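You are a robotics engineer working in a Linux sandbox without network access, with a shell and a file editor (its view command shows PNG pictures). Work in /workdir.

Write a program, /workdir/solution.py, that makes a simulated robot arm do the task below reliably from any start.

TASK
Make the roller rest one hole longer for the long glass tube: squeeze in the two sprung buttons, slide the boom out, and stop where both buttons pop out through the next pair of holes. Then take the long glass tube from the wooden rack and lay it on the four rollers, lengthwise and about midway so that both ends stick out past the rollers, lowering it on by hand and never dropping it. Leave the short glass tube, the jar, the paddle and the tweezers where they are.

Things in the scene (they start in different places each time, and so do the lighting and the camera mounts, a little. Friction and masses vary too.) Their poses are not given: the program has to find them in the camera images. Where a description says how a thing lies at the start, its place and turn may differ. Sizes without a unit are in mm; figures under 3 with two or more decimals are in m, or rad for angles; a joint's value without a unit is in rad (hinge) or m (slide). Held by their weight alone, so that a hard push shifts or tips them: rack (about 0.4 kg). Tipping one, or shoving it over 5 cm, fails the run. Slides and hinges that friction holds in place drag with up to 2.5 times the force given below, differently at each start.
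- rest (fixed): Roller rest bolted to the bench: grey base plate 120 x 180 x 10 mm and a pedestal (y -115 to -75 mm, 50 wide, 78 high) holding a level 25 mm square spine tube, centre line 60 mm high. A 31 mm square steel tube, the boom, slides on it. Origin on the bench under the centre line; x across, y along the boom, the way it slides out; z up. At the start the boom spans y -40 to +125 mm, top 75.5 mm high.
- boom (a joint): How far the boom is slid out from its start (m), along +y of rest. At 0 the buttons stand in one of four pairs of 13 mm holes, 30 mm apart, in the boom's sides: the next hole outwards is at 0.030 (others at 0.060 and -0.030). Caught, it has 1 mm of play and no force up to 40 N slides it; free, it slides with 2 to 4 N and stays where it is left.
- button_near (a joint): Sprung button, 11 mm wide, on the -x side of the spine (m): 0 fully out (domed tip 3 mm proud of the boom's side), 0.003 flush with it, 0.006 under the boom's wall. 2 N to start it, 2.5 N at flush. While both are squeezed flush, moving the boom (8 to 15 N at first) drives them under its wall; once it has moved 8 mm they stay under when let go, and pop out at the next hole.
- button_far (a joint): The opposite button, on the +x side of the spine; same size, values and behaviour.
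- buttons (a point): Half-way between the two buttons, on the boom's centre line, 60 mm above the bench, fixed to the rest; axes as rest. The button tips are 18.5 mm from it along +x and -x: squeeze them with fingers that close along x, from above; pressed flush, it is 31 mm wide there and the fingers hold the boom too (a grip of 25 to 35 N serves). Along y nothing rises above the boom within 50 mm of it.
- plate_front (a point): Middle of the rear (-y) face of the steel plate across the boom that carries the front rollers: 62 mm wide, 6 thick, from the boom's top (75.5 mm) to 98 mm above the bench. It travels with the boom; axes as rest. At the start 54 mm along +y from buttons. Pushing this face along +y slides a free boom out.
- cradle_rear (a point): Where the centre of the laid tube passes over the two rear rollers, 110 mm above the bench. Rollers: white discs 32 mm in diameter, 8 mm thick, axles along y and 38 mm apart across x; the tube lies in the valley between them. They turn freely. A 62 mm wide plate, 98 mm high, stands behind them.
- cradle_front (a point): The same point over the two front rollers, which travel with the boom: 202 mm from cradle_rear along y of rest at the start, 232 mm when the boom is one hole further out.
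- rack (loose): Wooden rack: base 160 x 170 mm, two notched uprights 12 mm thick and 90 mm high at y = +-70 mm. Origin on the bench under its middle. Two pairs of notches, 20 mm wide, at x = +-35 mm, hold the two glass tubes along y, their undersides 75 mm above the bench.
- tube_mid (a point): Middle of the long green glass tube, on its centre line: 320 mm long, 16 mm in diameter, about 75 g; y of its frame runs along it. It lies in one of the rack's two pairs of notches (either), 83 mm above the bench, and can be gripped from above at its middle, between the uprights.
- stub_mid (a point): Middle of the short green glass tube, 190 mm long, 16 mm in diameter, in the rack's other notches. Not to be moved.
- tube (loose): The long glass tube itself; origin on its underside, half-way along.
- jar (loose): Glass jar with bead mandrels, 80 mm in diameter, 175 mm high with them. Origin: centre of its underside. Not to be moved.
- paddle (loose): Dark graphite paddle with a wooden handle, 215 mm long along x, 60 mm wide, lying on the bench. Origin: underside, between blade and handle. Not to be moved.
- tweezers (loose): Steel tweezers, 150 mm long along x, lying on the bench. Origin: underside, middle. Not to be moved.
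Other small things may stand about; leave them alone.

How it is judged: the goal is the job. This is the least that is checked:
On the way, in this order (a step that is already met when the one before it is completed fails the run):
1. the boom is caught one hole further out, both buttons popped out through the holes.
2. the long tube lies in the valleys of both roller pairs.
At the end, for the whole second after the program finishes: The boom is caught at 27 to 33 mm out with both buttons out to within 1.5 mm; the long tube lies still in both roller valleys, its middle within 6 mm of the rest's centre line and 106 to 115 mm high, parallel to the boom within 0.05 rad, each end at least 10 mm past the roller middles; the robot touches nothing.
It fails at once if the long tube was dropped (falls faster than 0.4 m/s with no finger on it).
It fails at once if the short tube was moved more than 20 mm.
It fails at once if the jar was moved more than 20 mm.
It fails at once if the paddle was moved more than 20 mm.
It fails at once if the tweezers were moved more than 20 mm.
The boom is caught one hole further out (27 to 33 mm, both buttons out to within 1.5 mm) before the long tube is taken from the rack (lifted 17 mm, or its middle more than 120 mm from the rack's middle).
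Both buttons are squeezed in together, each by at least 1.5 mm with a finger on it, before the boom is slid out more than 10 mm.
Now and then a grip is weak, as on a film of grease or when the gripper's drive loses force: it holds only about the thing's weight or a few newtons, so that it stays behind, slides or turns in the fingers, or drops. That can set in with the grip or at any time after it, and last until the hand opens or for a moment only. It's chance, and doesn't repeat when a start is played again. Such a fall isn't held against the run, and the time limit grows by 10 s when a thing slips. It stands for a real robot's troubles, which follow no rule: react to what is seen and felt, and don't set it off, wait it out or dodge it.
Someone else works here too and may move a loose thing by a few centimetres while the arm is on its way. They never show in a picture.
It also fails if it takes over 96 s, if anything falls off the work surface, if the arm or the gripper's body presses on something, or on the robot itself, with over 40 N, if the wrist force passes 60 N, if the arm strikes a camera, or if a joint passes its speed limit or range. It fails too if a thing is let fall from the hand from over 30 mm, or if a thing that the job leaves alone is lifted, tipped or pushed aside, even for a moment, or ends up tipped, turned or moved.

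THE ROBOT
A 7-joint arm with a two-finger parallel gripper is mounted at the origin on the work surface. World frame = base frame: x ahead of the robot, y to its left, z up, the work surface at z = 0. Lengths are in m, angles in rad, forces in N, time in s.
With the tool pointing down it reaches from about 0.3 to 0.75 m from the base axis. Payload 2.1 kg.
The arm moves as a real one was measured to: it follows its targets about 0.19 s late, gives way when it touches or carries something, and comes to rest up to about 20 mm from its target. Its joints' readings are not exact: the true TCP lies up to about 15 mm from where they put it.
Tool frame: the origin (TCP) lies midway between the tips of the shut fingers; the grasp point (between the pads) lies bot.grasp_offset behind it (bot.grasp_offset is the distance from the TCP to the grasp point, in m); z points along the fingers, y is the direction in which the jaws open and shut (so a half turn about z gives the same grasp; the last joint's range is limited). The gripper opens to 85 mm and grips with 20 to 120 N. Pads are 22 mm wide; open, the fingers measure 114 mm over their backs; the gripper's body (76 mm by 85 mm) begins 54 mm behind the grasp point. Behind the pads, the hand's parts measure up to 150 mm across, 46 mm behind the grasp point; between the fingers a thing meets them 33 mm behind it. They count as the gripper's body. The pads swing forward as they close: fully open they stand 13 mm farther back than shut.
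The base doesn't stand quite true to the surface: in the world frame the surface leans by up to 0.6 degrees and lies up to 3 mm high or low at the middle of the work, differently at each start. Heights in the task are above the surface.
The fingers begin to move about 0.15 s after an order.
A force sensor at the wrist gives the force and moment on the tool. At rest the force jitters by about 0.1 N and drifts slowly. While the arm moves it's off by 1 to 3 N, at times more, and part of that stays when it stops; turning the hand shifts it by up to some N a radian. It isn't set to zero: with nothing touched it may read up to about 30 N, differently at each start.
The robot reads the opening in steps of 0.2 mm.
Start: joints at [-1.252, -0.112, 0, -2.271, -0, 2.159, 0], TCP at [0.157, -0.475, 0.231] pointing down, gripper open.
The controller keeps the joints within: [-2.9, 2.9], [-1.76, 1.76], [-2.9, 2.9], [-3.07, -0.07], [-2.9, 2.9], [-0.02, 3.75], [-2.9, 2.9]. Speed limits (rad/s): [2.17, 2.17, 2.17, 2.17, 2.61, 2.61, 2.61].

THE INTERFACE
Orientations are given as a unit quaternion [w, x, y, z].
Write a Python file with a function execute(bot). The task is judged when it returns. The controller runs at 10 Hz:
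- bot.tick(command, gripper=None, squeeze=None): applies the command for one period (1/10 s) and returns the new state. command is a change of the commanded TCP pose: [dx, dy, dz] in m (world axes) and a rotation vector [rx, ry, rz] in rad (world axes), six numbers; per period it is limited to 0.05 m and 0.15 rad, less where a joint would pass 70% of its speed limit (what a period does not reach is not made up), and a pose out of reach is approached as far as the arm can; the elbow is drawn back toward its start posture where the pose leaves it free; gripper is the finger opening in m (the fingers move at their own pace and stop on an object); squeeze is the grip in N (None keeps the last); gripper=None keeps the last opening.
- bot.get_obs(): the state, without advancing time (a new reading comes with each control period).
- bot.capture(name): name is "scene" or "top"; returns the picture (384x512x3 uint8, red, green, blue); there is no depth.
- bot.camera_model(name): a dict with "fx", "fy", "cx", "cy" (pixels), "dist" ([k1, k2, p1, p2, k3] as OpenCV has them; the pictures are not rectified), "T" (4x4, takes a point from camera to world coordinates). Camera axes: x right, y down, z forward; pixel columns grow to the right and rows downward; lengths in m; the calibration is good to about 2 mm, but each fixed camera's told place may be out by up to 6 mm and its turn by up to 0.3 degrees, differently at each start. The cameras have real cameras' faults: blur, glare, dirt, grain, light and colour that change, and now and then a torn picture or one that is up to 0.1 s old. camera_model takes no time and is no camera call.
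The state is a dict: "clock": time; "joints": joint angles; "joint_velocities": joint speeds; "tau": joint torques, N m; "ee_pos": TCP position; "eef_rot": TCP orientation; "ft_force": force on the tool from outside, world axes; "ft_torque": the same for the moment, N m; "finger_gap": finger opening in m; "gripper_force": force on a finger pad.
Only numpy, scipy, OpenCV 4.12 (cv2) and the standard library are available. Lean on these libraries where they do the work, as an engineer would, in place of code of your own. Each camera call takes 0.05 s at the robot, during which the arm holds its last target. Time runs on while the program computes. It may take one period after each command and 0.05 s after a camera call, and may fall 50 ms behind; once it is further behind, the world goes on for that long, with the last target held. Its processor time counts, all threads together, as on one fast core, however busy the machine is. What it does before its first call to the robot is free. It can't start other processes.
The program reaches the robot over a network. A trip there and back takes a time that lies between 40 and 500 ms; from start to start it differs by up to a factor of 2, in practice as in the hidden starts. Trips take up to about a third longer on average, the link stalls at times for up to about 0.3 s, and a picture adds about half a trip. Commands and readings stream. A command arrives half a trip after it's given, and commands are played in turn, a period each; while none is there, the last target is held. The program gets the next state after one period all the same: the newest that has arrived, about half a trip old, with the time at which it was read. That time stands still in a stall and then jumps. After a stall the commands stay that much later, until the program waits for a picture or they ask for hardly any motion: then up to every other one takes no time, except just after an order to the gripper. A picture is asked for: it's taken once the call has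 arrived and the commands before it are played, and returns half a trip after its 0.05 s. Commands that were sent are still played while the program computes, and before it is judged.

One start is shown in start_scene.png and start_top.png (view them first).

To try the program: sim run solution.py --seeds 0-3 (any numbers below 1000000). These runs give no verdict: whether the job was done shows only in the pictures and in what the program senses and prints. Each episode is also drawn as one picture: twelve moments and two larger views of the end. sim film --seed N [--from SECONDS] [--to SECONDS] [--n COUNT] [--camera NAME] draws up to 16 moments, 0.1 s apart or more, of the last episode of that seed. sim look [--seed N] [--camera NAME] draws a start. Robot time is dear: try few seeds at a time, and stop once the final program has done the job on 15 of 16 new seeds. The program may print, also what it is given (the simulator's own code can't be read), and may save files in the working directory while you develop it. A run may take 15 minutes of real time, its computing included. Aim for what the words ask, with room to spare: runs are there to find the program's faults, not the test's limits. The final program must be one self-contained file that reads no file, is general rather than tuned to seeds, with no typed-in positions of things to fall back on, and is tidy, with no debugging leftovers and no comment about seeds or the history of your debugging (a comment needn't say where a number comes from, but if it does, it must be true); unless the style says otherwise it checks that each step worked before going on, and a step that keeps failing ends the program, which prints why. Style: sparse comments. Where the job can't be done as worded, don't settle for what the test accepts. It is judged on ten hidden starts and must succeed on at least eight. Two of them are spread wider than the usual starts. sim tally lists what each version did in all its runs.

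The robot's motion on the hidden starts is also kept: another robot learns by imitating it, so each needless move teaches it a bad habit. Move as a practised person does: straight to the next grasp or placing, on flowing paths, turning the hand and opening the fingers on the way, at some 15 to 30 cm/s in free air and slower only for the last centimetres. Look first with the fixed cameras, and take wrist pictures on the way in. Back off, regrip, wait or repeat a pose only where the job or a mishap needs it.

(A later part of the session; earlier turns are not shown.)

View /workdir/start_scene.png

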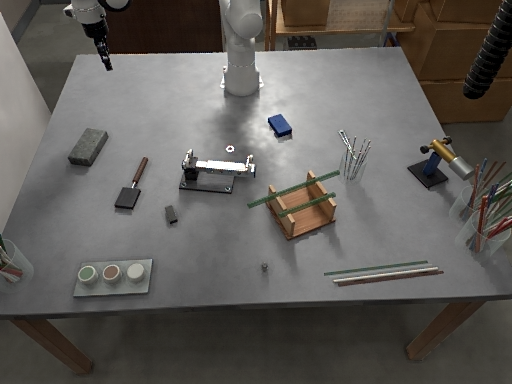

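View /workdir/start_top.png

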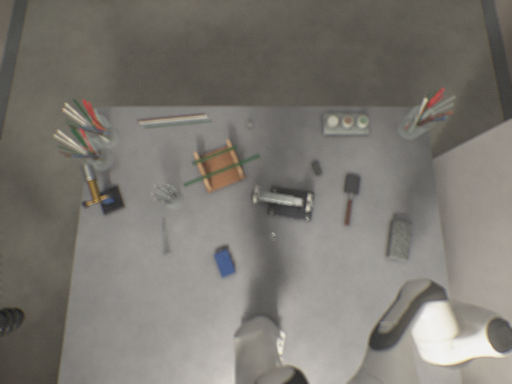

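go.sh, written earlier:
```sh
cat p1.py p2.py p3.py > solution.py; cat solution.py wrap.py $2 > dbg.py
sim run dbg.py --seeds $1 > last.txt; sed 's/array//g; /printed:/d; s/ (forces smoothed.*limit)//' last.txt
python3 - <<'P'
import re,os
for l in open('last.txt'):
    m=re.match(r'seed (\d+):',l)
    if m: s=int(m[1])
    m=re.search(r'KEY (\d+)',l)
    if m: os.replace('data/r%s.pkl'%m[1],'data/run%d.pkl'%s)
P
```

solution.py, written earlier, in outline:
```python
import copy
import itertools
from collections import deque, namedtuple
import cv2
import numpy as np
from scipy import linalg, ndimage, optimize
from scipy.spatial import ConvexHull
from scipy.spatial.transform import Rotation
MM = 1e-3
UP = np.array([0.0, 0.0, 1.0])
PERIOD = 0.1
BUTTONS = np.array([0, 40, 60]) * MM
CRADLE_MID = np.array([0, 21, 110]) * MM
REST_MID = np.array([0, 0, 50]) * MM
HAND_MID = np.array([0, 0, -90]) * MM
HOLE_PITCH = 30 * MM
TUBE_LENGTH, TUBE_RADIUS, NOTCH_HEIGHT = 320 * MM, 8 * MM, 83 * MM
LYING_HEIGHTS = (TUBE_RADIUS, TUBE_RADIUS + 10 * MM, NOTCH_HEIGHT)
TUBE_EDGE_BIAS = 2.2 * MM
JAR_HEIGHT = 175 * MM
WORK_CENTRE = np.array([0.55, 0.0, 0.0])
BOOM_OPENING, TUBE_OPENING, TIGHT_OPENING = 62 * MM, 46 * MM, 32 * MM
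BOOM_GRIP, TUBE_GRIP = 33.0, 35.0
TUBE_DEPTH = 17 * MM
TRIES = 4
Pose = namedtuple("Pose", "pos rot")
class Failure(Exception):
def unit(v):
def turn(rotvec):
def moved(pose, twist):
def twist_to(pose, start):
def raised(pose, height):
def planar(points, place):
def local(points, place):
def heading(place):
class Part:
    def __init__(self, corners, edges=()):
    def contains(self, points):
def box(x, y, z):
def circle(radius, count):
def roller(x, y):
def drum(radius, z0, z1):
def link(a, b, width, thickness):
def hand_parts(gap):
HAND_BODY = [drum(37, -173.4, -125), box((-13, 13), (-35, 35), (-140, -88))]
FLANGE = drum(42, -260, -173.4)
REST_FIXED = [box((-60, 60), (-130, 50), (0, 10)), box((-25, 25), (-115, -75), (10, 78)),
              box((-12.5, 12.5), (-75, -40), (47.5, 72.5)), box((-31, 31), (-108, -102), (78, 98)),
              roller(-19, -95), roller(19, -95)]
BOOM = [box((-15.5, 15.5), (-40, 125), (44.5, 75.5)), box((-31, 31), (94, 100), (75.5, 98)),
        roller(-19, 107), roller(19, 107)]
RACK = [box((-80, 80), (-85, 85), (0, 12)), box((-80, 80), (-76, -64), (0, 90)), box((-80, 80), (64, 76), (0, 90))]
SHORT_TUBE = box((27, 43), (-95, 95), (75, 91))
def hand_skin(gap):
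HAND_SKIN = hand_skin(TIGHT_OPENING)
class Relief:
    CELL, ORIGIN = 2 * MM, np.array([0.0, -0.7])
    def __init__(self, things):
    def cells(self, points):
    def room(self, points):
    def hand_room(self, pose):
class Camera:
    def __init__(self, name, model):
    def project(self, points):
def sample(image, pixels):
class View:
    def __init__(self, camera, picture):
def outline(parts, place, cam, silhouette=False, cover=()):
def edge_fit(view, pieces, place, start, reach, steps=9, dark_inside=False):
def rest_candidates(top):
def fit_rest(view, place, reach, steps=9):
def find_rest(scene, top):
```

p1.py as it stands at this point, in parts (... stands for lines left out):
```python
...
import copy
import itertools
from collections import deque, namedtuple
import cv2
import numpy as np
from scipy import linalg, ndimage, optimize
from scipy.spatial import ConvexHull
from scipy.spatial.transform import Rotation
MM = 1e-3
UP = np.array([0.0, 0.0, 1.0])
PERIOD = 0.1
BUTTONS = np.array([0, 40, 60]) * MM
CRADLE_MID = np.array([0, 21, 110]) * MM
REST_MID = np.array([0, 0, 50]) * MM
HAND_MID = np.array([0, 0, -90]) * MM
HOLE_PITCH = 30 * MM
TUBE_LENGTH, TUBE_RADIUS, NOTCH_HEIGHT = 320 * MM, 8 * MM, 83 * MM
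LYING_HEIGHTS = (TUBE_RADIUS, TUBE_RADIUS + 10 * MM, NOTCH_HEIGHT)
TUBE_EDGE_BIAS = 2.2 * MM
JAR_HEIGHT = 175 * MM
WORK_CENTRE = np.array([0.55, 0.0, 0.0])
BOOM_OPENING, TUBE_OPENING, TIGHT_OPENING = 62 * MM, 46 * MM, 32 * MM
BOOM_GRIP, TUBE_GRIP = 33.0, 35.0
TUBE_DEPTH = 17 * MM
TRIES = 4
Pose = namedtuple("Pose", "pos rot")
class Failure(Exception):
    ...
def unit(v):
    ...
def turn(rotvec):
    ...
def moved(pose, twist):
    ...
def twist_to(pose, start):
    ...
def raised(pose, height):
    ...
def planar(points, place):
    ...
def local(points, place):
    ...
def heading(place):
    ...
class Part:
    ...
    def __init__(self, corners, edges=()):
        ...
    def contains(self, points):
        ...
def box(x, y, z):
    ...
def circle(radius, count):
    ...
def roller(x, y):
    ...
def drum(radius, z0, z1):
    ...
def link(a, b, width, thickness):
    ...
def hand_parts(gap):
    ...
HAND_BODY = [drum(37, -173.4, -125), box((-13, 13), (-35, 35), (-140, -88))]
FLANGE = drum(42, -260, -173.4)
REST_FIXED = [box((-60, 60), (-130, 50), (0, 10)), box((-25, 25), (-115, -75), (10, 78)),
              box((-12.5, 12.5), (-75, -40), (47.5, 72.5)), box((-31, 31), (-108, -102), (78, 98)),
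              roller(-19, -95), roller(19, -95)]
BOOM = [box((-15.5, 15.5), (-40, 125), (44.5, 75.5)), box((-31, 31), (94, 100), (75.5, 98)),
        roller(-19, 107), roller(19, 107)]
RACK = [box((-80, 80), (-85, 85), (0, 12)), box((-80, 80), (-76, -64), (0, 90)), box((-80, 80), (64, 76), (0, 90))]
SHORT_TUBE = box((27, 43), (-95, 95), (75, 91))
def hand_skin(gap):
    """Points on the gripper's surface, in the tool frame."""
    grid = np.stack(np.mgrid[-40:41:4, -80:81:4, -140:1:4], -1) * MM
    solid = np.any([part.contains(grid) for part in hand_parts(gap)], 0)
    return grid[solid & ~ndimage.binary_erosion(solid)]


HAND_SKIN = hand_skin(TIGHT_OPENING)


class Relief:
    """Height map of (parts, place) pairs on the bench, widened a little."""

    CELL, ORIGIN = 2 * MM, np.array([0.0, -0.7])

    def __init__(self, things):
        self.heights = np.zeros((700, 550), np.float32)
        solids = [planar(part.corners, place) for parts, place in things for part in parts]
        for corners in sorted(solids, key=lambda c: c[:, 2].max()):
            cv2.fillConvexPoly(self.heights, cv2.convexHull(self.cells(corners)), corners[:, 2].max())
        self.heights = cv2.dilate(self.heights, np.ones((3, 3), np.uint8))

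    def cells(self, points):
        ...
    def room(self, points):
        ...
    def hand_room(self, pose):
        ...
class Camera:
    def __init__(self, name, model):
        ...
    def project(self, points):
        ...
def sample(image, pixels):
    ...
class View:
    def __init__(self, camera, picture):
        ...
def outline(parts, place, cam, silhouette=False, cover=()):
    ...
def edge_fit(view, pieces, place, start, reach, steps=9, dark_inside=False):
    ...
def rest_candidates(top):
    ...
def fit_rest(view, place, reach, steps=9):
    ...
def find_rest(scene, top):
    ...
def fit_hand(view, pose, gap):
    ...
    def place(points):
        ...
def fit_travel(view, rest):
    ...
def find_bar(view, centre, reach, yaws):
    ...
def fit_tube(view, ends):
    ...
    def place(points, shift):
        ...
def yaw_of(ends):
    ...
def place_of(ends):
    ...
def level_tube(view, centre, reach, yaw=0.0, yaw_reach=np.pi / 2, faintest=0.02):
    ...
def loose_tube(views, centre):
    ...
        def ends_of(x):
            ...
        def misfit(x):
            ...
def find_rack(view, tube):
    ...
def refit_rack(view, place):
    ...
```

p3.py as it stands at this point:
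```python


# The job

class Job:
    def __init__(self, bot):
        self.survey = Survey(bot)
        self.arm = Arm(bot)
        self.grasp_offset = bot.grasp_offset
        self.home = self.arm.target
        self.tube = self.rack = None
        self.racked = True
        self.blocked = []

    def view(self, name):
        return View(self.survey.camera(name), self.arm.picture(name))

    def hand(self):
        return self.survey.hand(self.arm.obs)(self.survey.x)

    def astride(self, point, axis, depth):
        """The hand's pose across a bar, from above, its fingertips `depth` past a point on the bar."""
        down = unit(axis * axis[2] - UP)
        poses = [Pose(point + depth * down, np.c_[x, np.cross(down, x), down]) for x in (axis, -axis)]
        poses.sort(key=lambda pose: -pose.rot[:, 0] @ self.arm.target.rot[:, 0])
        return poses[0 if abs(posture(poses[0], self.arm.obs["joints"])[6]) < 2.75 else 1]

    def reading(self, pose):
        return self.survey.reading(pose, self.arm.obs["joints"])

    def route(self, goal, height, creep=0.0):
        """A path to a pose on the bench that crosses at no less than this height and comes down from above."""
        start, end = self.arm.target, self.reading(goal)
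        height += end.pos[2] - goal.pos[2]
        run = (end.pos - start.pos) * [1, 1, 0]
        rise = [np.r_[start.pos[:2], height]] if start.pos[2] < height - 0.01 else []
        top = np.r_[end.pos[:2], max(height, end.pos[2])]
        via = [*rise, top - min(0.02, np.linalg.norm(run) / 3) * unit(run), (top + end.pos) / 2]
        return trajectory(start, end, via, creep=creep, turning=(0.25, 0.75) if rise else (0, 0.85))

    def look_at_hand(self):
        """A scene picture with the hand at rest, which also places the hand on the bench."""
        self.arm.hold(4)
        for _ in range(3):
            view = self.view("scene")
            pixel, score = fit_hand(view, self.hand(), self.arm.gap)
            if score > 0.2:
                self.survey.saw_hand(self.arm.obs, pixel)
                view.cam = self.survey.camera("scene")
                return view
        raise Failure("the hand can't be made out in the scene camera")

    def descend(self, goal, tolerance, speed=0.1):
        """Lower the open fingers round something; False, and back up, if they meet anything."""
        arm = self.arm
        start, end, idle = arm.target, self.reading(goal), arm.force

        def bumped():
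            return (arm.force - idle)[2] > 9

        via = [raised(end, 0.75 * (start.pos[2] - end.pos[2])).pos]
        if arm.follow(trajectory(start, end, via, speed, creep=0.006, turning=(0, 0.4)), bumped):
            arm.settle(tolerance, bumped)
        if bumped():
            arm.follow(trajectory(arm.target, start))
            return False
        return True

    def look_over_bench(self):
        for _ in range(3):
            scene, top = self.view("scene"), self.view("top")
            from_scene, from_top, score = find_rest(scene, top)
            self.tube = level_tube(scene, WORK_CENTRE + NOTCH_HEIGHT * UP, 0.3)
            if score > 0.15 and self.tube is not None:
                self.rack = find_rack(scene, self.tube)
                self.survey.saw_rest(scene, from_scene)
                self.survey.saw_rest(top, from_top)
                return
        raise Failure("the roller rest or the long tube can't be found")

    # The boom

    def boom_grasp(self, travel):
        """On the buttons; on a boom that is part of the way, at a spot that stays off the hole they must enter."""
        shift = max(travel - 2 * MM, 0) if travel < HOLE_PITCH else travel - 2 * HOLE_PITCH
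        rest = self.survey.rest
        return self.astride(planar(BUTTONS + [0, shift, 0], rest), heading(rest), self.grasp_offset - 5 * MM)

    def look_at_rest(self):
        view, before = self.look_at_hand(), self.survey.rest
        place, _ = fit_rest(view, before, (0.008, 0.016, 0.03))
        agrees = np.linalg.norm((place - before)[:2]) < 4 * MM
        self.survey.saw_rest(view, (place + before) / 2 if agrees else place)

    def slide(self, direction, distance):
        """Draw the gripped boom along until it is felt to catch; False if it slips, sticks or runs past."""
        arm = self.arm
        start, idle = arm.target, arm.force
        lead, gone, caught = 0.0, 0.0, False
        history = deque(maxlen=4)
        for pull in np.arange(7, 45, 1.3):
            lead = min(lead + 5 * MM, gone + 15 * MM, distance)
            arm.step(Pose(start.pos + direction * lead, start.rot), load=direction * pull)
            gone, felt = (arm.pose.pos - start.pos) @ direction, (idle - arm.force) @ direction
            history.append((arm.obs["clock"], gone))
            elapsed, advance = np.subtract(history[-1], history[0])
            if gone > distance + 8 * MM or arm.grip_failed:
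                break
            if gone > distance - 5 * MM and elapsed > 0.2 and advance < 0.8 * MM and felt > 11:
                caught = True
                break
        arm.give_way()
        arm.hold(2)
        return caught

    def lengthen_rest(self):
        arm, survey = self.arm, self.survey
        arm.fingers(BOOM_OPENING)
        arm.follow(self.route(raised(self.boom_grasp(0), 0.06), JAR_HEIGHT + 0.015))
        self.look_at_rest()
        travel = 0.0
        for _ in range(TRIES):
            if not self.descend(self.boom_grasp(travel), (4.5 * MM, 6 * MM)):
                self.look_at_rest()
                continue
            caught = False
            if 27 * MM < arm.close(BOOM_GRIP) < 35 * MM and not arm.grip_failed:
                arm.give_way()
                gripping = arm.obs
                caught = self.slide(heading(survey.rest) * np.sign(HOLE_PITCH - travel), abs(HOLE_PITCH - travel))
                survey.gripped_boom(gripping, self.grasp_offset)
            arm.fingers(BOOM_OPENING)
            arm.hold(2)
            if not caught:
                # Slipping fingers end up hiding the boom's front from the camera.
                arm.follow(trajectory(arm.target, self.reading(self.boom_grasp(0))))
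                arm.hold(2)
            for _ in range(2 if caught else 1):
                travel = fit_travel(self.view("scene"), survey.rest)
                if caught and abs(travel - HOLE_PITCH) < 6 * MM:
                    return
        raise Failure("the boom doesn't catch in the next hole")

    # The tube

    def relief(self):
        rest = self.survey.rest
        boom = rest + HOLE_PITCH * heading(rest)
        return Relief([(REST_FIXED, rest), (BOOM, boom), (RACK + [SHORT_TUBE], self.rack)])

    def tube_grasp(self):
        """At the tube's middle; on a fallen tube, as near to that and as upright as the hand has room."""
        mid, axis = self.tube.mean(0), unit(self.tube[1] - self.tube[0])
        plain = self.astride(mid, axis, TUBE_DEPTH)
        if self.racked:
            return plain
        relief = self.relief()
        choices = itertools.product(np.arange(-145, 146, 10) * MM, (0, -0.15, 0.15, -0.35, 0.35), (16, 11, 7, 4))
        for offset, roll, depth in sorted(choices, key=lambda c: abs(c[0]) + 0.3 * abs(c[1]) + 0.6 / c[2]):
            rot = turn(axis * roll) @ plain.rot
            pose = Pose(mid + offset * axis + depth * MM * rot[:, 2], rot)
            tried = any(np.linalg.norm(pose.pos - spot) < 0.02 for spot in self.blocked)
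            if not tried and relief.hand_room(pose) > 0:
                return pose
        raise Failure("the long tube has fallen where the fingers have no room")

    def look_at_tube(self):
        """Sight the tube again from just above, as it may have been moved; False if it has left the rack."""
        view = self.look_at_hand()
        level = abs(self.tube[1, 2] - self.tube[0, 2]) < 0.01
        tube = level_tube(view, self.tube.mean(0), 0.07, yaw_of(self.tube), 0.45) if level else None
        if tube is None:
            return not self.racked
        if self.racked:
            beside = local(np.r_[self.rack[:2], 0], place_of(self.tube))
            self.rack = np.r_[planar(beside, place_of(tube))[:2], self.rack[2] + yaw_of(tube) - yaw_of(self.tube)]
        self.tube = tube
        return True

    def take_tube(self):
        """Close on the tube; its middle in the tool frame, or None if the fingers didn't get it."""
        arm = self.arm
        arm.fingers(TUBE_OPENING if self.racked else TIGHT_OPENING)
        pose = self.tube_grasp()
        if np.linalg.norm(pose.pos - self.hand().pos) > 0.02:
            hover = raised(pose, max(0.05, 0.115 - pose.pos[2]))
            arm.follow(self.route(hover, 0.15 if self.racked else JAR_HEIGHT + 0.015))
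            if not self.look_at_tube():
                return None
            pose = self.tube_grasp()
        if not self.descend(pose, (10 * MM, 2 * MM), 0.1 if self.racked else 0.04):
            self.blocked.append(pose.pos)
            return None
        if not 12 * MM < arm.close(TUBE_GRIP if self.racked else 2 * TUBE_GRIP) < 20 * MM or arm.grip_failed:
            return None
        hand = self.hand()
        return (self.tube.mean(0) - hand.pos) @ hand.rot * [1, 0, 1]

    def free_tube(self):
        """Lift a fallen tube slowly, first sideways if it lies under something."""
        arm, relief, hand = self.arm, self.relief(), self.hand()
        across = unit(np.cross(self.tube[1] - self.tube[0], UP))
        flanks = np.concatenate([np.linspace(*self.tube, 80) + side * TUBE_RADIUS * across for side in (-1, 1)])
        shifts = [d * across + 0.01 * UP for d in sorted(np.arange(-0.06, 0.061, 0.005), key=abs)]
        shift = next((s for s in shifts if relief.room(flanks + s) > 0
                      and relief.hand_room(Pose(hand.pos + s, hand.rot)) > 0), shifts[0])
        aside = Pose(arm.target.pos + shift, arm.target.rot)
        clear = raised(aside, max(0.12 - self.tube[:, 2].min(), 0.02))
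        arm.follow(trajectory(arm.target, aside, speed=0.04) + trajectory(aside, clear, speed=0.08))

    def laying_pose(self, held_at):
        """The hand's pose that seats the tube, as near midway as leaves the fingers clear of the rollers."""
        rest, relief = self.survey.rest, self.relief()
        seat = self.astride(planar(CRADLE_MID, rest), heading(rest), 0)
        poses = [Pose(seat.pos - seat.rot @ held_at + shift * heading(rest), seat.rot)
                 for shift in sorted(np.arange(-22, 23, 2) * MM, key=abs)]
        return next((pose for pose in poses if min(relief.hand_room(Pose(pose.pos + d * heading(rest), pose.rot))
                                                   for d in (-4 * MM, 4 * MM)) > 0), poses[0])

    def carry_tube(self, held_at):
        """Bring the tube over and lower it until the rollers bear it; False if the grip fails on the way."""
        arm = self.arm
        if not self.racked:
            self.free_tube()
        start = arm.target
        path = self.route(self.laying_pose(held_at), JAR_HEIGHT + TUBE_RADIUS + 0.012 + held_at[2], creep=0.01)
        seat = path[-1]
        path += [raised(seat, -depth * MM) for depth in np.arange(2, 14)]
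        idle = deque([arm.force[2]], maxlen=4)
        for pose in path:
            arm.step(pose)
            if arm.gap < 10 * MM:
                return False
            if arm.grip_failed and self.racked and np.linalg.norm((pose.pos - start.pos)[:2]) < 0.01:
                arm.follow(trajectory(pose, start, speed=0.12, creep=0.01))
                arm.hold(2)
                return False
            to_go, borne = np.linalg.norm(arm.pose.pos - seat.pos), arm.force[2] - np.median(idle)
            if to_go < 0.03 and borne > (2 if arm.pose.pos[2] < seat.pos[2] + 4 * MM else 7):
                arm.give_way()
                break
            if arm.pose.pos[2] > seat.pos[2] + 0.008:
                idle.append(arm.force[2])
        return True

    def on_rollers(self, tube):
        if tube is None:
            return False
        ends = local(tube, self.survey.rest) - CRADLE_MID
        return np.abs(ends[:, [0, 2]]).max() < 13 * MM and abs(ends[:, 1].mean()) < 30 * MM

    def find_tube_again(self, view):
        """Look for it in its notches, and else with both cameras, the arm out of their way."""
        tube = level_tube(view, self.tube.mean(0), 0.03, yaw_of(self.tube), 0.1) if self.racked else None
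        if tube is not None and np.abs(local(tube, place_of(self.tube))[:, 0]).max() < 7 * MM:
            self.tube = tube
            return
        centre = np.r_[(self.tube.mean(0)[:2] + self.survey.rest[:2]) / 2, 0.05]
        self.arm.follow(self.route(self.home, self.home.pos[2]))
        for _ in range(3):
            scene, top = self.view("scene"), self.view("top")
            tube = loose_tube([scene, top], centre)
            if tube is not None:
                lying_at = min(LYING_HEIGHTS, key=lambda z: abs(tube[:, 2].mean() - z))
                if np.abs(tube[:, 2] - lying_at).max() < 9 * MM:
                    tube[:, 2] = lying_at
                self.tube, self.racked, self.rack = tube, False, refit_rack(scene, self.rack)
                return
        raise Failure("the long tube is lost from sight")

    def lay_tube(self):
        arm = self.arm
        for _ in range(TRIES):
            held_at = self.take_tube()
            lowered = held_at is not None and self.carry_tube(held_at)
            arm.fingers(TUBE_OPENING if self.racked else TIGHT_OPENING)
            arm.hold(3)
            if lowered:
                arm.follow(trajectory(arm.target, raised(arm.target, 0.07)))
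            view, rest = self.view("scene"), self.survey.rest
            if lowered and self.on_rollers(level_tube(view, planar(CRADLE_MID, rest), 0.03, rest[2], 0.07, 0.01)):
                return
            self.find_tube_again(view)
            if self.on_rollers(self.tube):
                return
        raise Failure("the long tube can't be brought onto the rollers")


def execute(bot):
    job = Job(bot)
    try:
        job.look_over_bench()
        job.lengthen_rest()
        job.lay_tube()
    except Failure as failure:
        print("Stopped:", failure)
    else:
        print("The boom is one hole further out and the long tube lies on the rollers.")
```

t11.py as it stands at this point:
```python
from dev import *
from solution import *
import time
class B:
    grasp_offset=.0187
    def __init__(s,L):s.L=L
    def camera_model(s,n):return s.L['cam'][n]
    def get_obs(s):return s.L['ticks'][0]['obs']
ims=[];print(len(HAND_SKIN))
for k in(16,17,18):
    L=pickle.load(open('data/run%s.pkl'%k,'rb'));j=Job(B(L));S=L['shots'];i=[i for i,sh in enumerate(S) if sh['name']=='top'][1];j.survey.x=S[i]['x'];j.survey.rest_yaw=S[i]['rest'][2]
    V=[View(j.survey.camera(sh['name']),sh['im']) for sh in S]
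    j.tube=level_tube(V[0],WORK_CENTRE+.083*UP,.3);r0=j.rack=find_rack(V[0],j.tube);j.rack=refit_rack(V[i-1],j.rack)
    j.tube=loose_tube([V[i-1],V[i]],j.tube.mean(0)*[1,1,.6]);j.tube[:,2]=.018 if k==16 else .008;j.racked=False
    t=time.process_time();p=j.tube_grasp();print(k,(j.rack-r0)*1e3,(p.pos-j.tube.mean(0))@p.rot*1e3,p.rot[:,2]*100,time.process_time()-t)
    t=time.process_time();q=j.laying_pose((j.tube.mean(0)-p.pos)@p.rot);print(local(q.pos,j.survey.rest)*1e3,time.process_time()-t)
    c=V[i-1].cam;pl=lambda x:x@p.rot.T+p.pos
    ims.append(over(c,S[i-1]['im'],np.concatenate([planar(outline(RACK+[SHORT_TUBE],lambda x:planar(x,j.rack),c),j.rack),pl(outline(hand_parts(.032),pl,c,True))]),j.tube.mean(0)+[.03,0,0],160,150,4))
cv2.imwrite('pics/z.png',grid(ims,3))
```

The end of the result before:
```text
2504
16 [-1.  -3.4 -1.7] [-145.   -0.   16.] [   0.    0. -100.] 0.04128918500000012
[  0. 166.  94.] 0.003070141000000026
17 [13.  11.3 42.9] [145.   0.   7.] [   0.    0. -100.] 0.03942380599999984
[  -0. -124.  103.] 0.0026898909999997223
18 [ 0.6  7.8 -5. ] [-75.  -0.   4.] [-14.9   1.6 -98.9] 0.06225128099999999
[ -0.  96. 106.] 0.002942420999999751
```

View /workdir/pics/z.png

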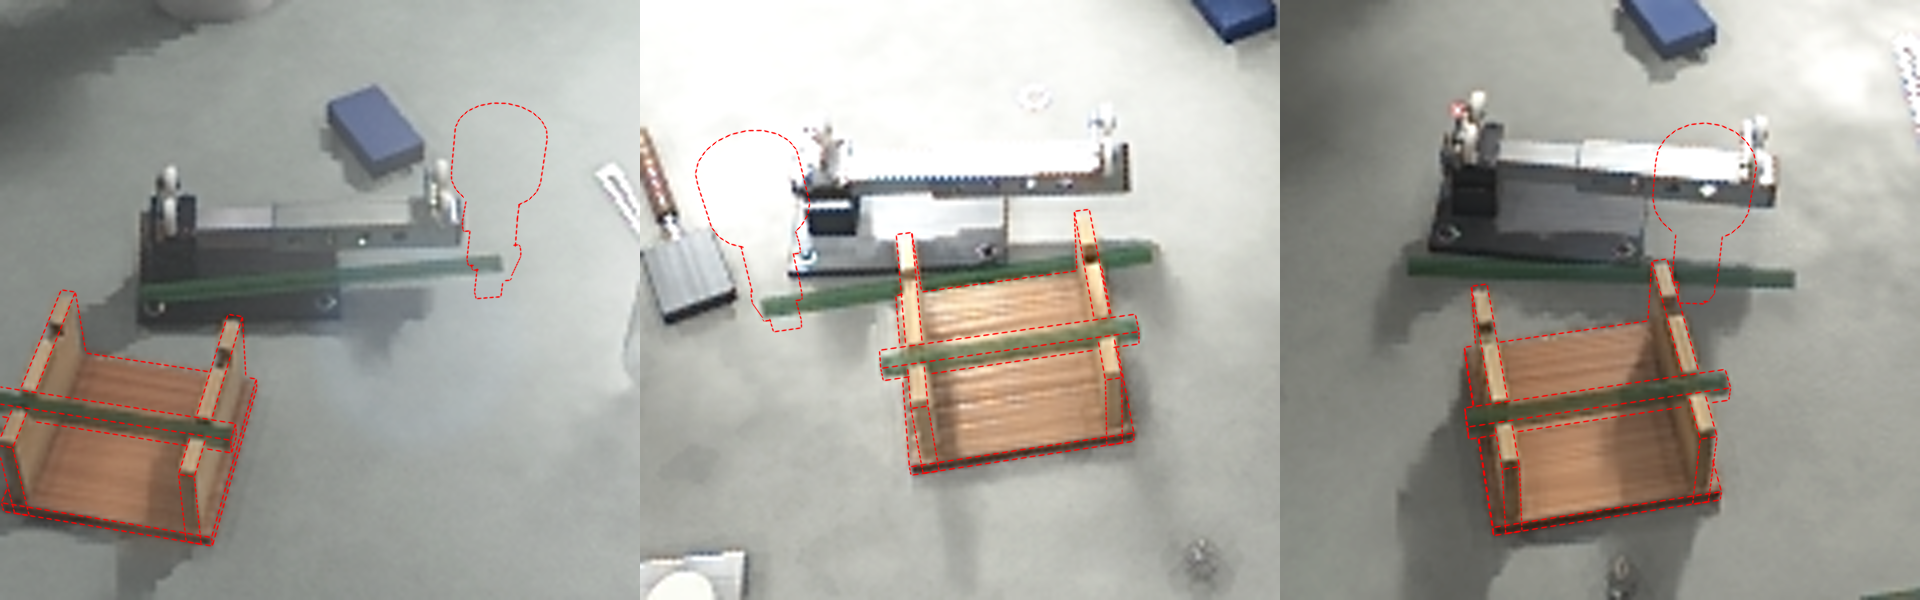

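```bash
cd /workdir; python3 - <<'E'
s=open('p1.py').read()
s=s.replace("self.heights = np.zeros((700, 550), np.float32)","self.heights = np.full((700, 550), -2 * MM, np.float32)").replace("on the bench, widened a little.","on the bench, widened a little. Fingertips may brush the bench.")
open('p1.py','w').write(s)
s=open('p3.py').read()
s=s.replace("return (arm.force - idle)[2] > 9","return (arm.force - idle)[2] > 8 and arm.pose.pos[2] > end.pos[2] + 7 * MM").replace("(16, 11, 7, 4)","(16, 12, 9, 6)")
open('p3.py','w').write(s)
E
bash go.sh 16-18 inj_drop.py | grep -v -e KEY ; sim tally | tail -2
```

```text
seed 16: ran (41.99 s, 0.44 s of it while the program computed)
  peaks: {'wrist_N': 17.15, 'joint_speed': 0.41}
    0.8 level_tube [ 537.  -258.4  630.6   47.6]
    0.8 INJ [34.8 19.7  0. ] 0.5277775915747066 0.003052081995622246
    4.9 fit_hand (([-0.1, -0.2]), 0.38, 'err', ([ 0.9,  2.8, -1.2,  9.3,  7.4,  1.6]))
    6.2 descend (True, ([-0.2, -0.2,  4.9,  0.8,  2.3, -0.3]))
    7.0 close gap 30.7 F 37 moved [ 0.9  1.8 -5.2 -0.2 -4.7  3.7] dF [ 0.3 -0.   1.2]
    8.4 slide False
    10.0 fit_travel 28.2
    11.1 descend (True, ([ 1.5, -1. , -0.2, -2.4,  0.6,  3.8]))
    11.9 close gap 30.7 F 36 moved [-1.6  1.8 -0.1 -2.8  6.5  2. ] dF [-3.7 -0.8  1.2]
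    13.3 slide True
    14.0 fit_travel 30.9
    14.0 tube_grasp [ 0.  0. 17.]
    16.9 fit_hand (([ 0.1, -0.2]), 0.31, 'err', ([-0.2, -0. , -1. , -6.5,  3.9, -3.9]))
    16.9 level_tube [ 120.9 -289.7  193.2   22.1]
    16.9 tube_grasp [ 0.  0. 17.]
    18.4 descend (True, ([ 1.1,  0.9,  2.5, -2.5,  1.3, -0.9]))
    19.3 close gap 14.8 F 35 moved [ 0.2 -0.8 -2.6  0.7 -0.8  1.4] dF [-0.3  0.2  1.9]
    21.2 carry_tube (False, ([ 11. ,  -2.1,  54. , -12.8,  -3.3,   3.9]))
    21.9 level_tube None
    26.0 loose_tube [536.2 -62.4   9.9 619.  246.7   8.9]
    26.0 tube_grasp [ 5. -0.  9.]
    30.4 fit_hand (([-0.3,  0.1]), 0.31, 'err', ([-1.1,  0.8, -3.8, -3.3,  2.9, -0.8]))
    30.4 level_tube [ 104.6 -127.3  170.8  206.2]
    30.4 tube_grasp [5. 0. 9.]
    33.8 descend (True, ([-0.8,  0.4,  4.5, -3.6,  0.5, -1.6]))
    34.6 close gap 13.2 F 71 moved [ 3.2 -0.5  1.2 -0.5 -8.9 -0.5] dF [  3.8   1.2 -14.7]
    38.9 carry_tube (True, ([0., 0., 0., 0., 0., 0.]))
    40.6 level_tube [  -1.7 -146.    -1.9  178. ]
    The boom is one hole further out and the long tube lies on the rollers.
seed 17: ran (26.07 s, 0.5 s of it while the program computed)
  peaks: {'wrist_N': 16.8, 'joint_speed': 0.41}
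    0.8 level_tube [ 631.3 -280.   619.9   39.8]
    0.8 INJ [-11.3  38.4   0. ] 0.3882899355052438 0.0062575480950831635
    4.6 fit_hand (([-0.5, -1.6]), 0.5, 'err', ([ 2.1,  2.3, -3.3,  5. ,  1.8,  2.2]))
    5.8 descend (True, ([ 0.5,  0.8,  5.4,  2.5, -0.6,  0.3]))
    6.7 close gap 30.7 F 37 moved [-1.5  0.9 -6.  -3.   1.5  1.2] dF [-2.1  0.2  1.5]
    8.3 slide False
    9.9 fit_travel 30.0
    10.8 descend (True, ([ 2.5,  3.1, -0.1, -5. , -5.4, -1.9]))
    11.6 close gap 30.7 F 38 moved [-2.7 -2.5 -0.6  2.1 11.8  2.6] dF [-4.9  0.5  2.4]
    13.2 slide True
    13.8 fit_travel 28.1
    13.8 tube_grasp [ 0.  0. 17.]
    16.1 fit_hand (([0.4, 0.2]), 0.48, 'err', ([ 1.7,  1.3, -2.1,  0.3, -0.7,  2.7]))
    16.1 level_tube [ 124.5 -141.    97.1  177.9]
    16.1 tube_grasp [ 0.  0. 17.]
    17.4 descend (True, ([ 0.2,  0.9,  5.6, -2.1, -1.8, -2. ]))
    18.2 close gap 14.8 F 35 moved [ 0.5  0.  -6.   0.3 -1.1  0.1] dF [-0.5  0.4  1.2]
    19.9 carry_tube (False, ([ 5.5,  0.5, 38. , -3.1, -2.7, -0.1]))
    20.7 level_tube [ 144.1 -144.3   97.7  148. ]
    24.4 loose_tube [ 591.6 -281.1    7.7  567.9   37.9   17.2]
    Stopped: the long tube has fallen where the fingers have no room
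seed 18: ran (33.57 s, 0.53 s of it while the program computed)
  peaks: {'wrist_N': 17.99, 'joint_speed': 0.46}
    1.0 level_tube [ 702.6 -159.2  666.9  158.8]
    1.0 INJ [ -4.  -39.8   0. ] 0.24737323051904864 0.004379692511901553
    5.5 fit_hand (([ 0.3, -0.3]), 0.43, 'err', ([-0.6,  0.7, -5.7, -2.1,  5.1,  5.9]))
    7.0 descend (True, ([-0.1,  0.2,  0.3,  0.3,  3.3,  0.5]))
    7.9 close gap 30.9 F 35 moved [-0.5  1.  -0.3 -4.3 -3.4  2.1] dF [-0.7  0.2  0.5]
    9.5 slide False
    11.0 fit_travel 27.6
    12.0 descend (True, ([ 1.2, -1.7,  0.2, -0.3, -4. ,  1. ]))
    12.8 close gap 30.9 F 37 moved [-1.2  3.5 -0.7 -3.3  9.5  3.4] dF [-3.7 -1.   1.1]
    14.4 slide True
    15.2 fit_travel 30.5
    15.2 tube_grasp [ 0.  0. 17.]
    17.8 fit_hand (([0.2, 0. ]), 0.36, 'err', ([ 1.4, -1.1, -1.8, -6.9, -2.1, -3.7]))
    17.8 level_tube [ 227.3 -171.   133.9  135.1]
    17.8 tube_grasp [ 0.  0. 17.]
    19.3 descend (True, ([ 1. ,  1.2,  5.5, -5.2, -2.4,  2. ]))
    20.3 close gap 14.8 F 35 moved [ 0.7 -1.3 -5.3 -0.2 -1.6 -1.7] dF [-0.5 -0.3  1.4]
    22.1 carry_tube (False, ([37.5, -2.1, 68.4,  2. ,  6. ,  5.8]))
    23.0 level_tube None
    27.4 loose_tube [ 566.5 -104.5    8.1  590.7  214.5   11.5]
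    27.4 tube_grasp [-75.  -0.   6.]
    31.9 fit_hand (([0.3, 0.7]), 0.39, 'err', ([-1. ,  0. , -3.6, -5.6, -0.4, -0.5]))
    31.9 level_tube [  89.6 -162.    51.5  155.8]
    Stopped: the long tube has fallen where the fingers have no room
seed 16 drawn, picture: /workdir/pics/film_45_16.png
seed 17 drawn, picture: /workdir/pics/film_45_17.png
seed 18 drawn, picture: /workdir/pics/film_45_18.png
3 run
version 10, dbg.py: 3 runs, on seeds 16-18; peak wrist force 18 N, highest fall 150 mm, largest shift of a thing to be left alone 14 mm
The program as it stands hasn't run.
```

```bash
cd /workdir; cat > t12.py <<'E'
exec(open('t11.py').read().split('ims=[]')[0])
import solution as SS
for k in(17,18):
    L=pickle.load(open('data/run%s.pkl'%k,'rb'));j=Job(B(L));S=L['shots'];i=[i for i,sh in enumerate(S) if sh['name']=='top'][1];j.survey.x=L['x'];j.survey.rest_yaw=S[i]['rest'][2]
    V=[View(j.survey.camera(sh['name']),sh['im']) for sh in S]
    j.tube=level_tube(V[0],WORK_CENTRE+.083*UP,.3);r0=j.rack=find_rack(V[0],j.tube);j.rack=refit_rack(V[i-1],j.rack)
    j.tube=loose_tube([V[i-1],V[i]],j.tube.mean(0)*[1,1,.6])
    if k==18: j.tube[:,2]=.008;j.tube=level_tube(V[-1],j.tube.mean(0),.07,yaw_of(j.tube),.45)
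    print(k,local(j.tube,j.survey.rest).ravel()*1e3,local(j.tube,j.rack).ravel()*1e3)
    mid,axis=j.tube.mean(0),unit(j.tube[1]-j.tube[0]);pl=j.astride(mid,axis,0);rel=j.relief()
    for gap in(.032,.026):
        SS.HAND_SKIN=hand_skin(gap)
        for roll in(0,.08,-.08,.15,-.15,.35,-.35):
            rot=turn(axis*roll)@pl.rot
            print(gap,roll,' '.join('%3.0f'%(1e3*rel.hand_room(Pose(mid+o*MM*axis+.006*rot[:,2],rot))) for o in range(-155,156,10)))
E
python3 t12.py
```

```text
17 [  86.6 -144.6    7.7   46.3  172.7   17.1] [ -92.4 -189.9    7.7  -91.2  130.    17.1]
0.032 0  -8  -8  -8 -47 -60 -60 -60 -60 -14  -7 -85 -85 -85 -85 -45 -21 -21 -21 -21 -20 -20 -23 -23 -23 -81 -81 -88 -101 -101 -101 -101 -25
0.032 0.08  -6  -6  -6 -31 -56 -56 -56 -56  -5  -9 -87 -87 -87 -87 -47  -8  -8  -7 -16 -16 -16 -16 -16 -20 -83 -83 -87 -100 -100 -100 -100 -18
0.032 -0.08 -10 -10 -20 -51 -67 -67 -67 -67 -30  -8 -84 -84 -84 -83 -43 -26 -25 -25 -25 -27 -27 -27 -27 -27 -80 -80 -90 -103 -103 -103 -103 -28
0.032 0.15  -4  -4  -5  -7 -41 -41 -41 -41  -4 -11 -89 -89 -89 -88 -49 -10  -9  -9  -9  -8 -13 -13 -13 -13 -84 -84 -85 -99 -99 -99 -99 -16
0.032 -0.15 -11 -11 -31 -55 -70 -71 -70 -70 -34 -16 -83 -83 -83 -82 -42 -29 -29 -31 -31 -31 -31 -30 -30 -32 -78 -78 -92 -105 -105 -105 -105 -30
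0.032 0.35  -4  -4  -4  -3  -3  -3  -3  -2  -2 -15 -93 -93 -93 -93 -55 -14 -14 -13 -13 -13 -13 -12 -12 -12 -89 -89 -89 -95 -96 -95 -95  -3
0.032 -0.35 -12 -15 -46 -67 -80 -80 -80 -80 -46 -39 -79 -79 -79 -79 -42 -42 -41 -41 -41 -41 -41 -41 -44 -47 -75 -75 -96 -109 -109 -109 -109 -46
0.026 0   3   4  -7 -39 -60 -60 -60 -60 -10  -7 -85 -85 -85 -85 -45 -13 -13 -13 -13 -20 -20 -23 -23 -23 -81 -81 -88 -101 -101 -101 -101 -21
0.026 0.08   2   2  -6 -19 -48 -48 -48 -48  -5  -9 -87 -87 -87 -86 -47  -8  -7  -7  -7  -8  -8 -16 -16 -20 -82 -83 -87 -100 -100 -100 -100 -18
0.026 -0.08   2   2 -16 -51 -67 -67 -67 -67 -22  -7 -84 -84 -84 -84 -43 -25 -25 -25 -24 -27 -27 -27 -27 -27 -80 -80 -90 -103 -103 -103 -103 -27
0.026 0.15   1  -4  -5  -7 -37 -37 -37 -37  -4 -10 -88 -88 -88 -88 -49  -9  -9  -8  -8  -8  -8  -7  -7 -12 -84 -84 -85 -99 -99 -99 -99 -16
0.026 -0.15   1   1 -27 -54 -70 -71 -70 -70 -33 -13 -83 -83 -83 -83 -43 -29 -28 -31 -31 -31 -31 -30 -30 -30 -79 -79 -91 -104 -104 -104 -104 -30
0.026 0.35  -3  -3  -2  -2  -2  -2  -2  -2  -2 -14 -91 -92 -91 -91 -55 -13 -12 -12 -12 -11 -11 -11 -11 -10 -87 -87 -87 -97 -97 -97 -97   6
0.026 -0.35  -3  -3 -45 -67 -80 -80 -80 -80 -46 -32 -81 -80 -81 -80 -42 -42 -41 -41 -41 -40 -40 -40 -40 -39 -76 -76 -91 -108 -108 -108 -108 -37
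18 [  89.7 -142.9    8.    51.5  178.9    8. ] [-165.5 -123.2    8.  -109.7  195.9    8. ]
0.032 0   4  -8 -36 -61 -61 -61 -61  -8  -8  -8  -8  -8  -8  -8  -8 -13 -13 -13 -28 -40 -40 -40 -25 -25 -25 -96 -109 -109 -109 -109 -69 -29
0.032 0.08   2  -6 -20 -45 -45 -45 -45  -7  -7  -7  -7  -7  -7  -7  -7  -7  -7  -7 -44 -44 -44 -44 -28 -22 -22 -94 -108 -108 -108 -108 -67 -26
0.032 -0.08   2 -10 -52 -65 -65 -65 -65 -20 -20 -10 -10 -10 -18 -18 -18 -29 -29 -29 -29 -29 -29 -29 -29 -33 -33 -98 -111 -111 -111 -111 -71 -33
0.032 0.15  -4  -4  -4 -21 -30 -30 -30 -10 -10  -6  -6  -6  -6  -6  -6  -6  -6  -6 -48 -48 -48 -48 -36  -6 -19 -92 -106 -106 -106 -106 -62 -19
0.032 -0.15   0  -8 -56 -69 -72 -72 -69 -36 -36 -12 -12 -12 -25 -33 -33 -33 -33 -33 -33 -33 -33 -36 -36 -36 -36 -96 -113 -113 -113 -113 -73 -39
0.032 0.35  -4  -4  -4  -4 -39 -39 -39 -39 -39  -4  -4  -4  -4  -4  -4  -4  -4  -4 -60 -60 -60 -60 -59  -4  -4 -87 -102 -102 -102 -102  -4  -4
0.032 -0.35  -5  -8 -68 -81 -81 -81 -81 -48 -47 -38 -38 -38 -45 -45 -45 -45 -46 -46 -46 -46 -46 -46 -46 -46 -47 -93 -117 -117 -117 -117 -82 -47
0.026 0   4   4 -32 -53 -53 -53 -53  -8  -8  -8  -8  -8  -8  -8  -8  -9  -9  -9 -24 -32 -32 -32 -25 -25 -25 -56 -109 -109 -109 -109 -69 -29
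0.026 0.08   2   2 -20 -41 -41 -41 -41  -7  -7  -7  -7  -7  -7  -7  -7  -7  -7  -7 -36 -44 -44 -44 -28 -14 -22 -54 -108 -108 -108 -108 -67 -26
0.026 -0.08   2   2 -44 -65 -65 -65 -65 -16 -16 -10 -10 -10 -14 -14 -18 -21 -21 -21 -29 -29 -29 -29 -29 -33 -33 -58 -111 -111 -111 -111 -71 -33
0.026 0.15   1   1   1 -21 -30 -30 -30 -10 -10  -6  -6  -6  -6  -6  -6  -6  -6  -6 -47 -47 -47 -47 -32  -2  -2 -48 -106 -106 -106 -106 -55 -19
0.026 -0.15   1   1 -51 -68 -72 -72 -68 -28 -28 -11 -11 -11 -25 -25 -25 -25 -33 -33 -33 -33 -33 -36 -36 -36 -36 -67 -112 -112 -112 -112 -73 -36
0.026 0.35  -2  -2  -2  -2 -39 -39 -39 -39 -39  -4  -4  -4  -4  -4  -4  -4  -4  -4 -60 -60 -60 -60 -54  -2  -2 -41 -102 -102 -102 -102  -2  -2
0.026 -0.35  -2  -2 -68 -81 -81 -81 -81 -48 -46 -34 -34 -34 -43 -43 -43 -43 -46 -46 -46 -46 -46 -46 -46 -46 -46 -84 -112 -112 -112 -108 -81 -46
```

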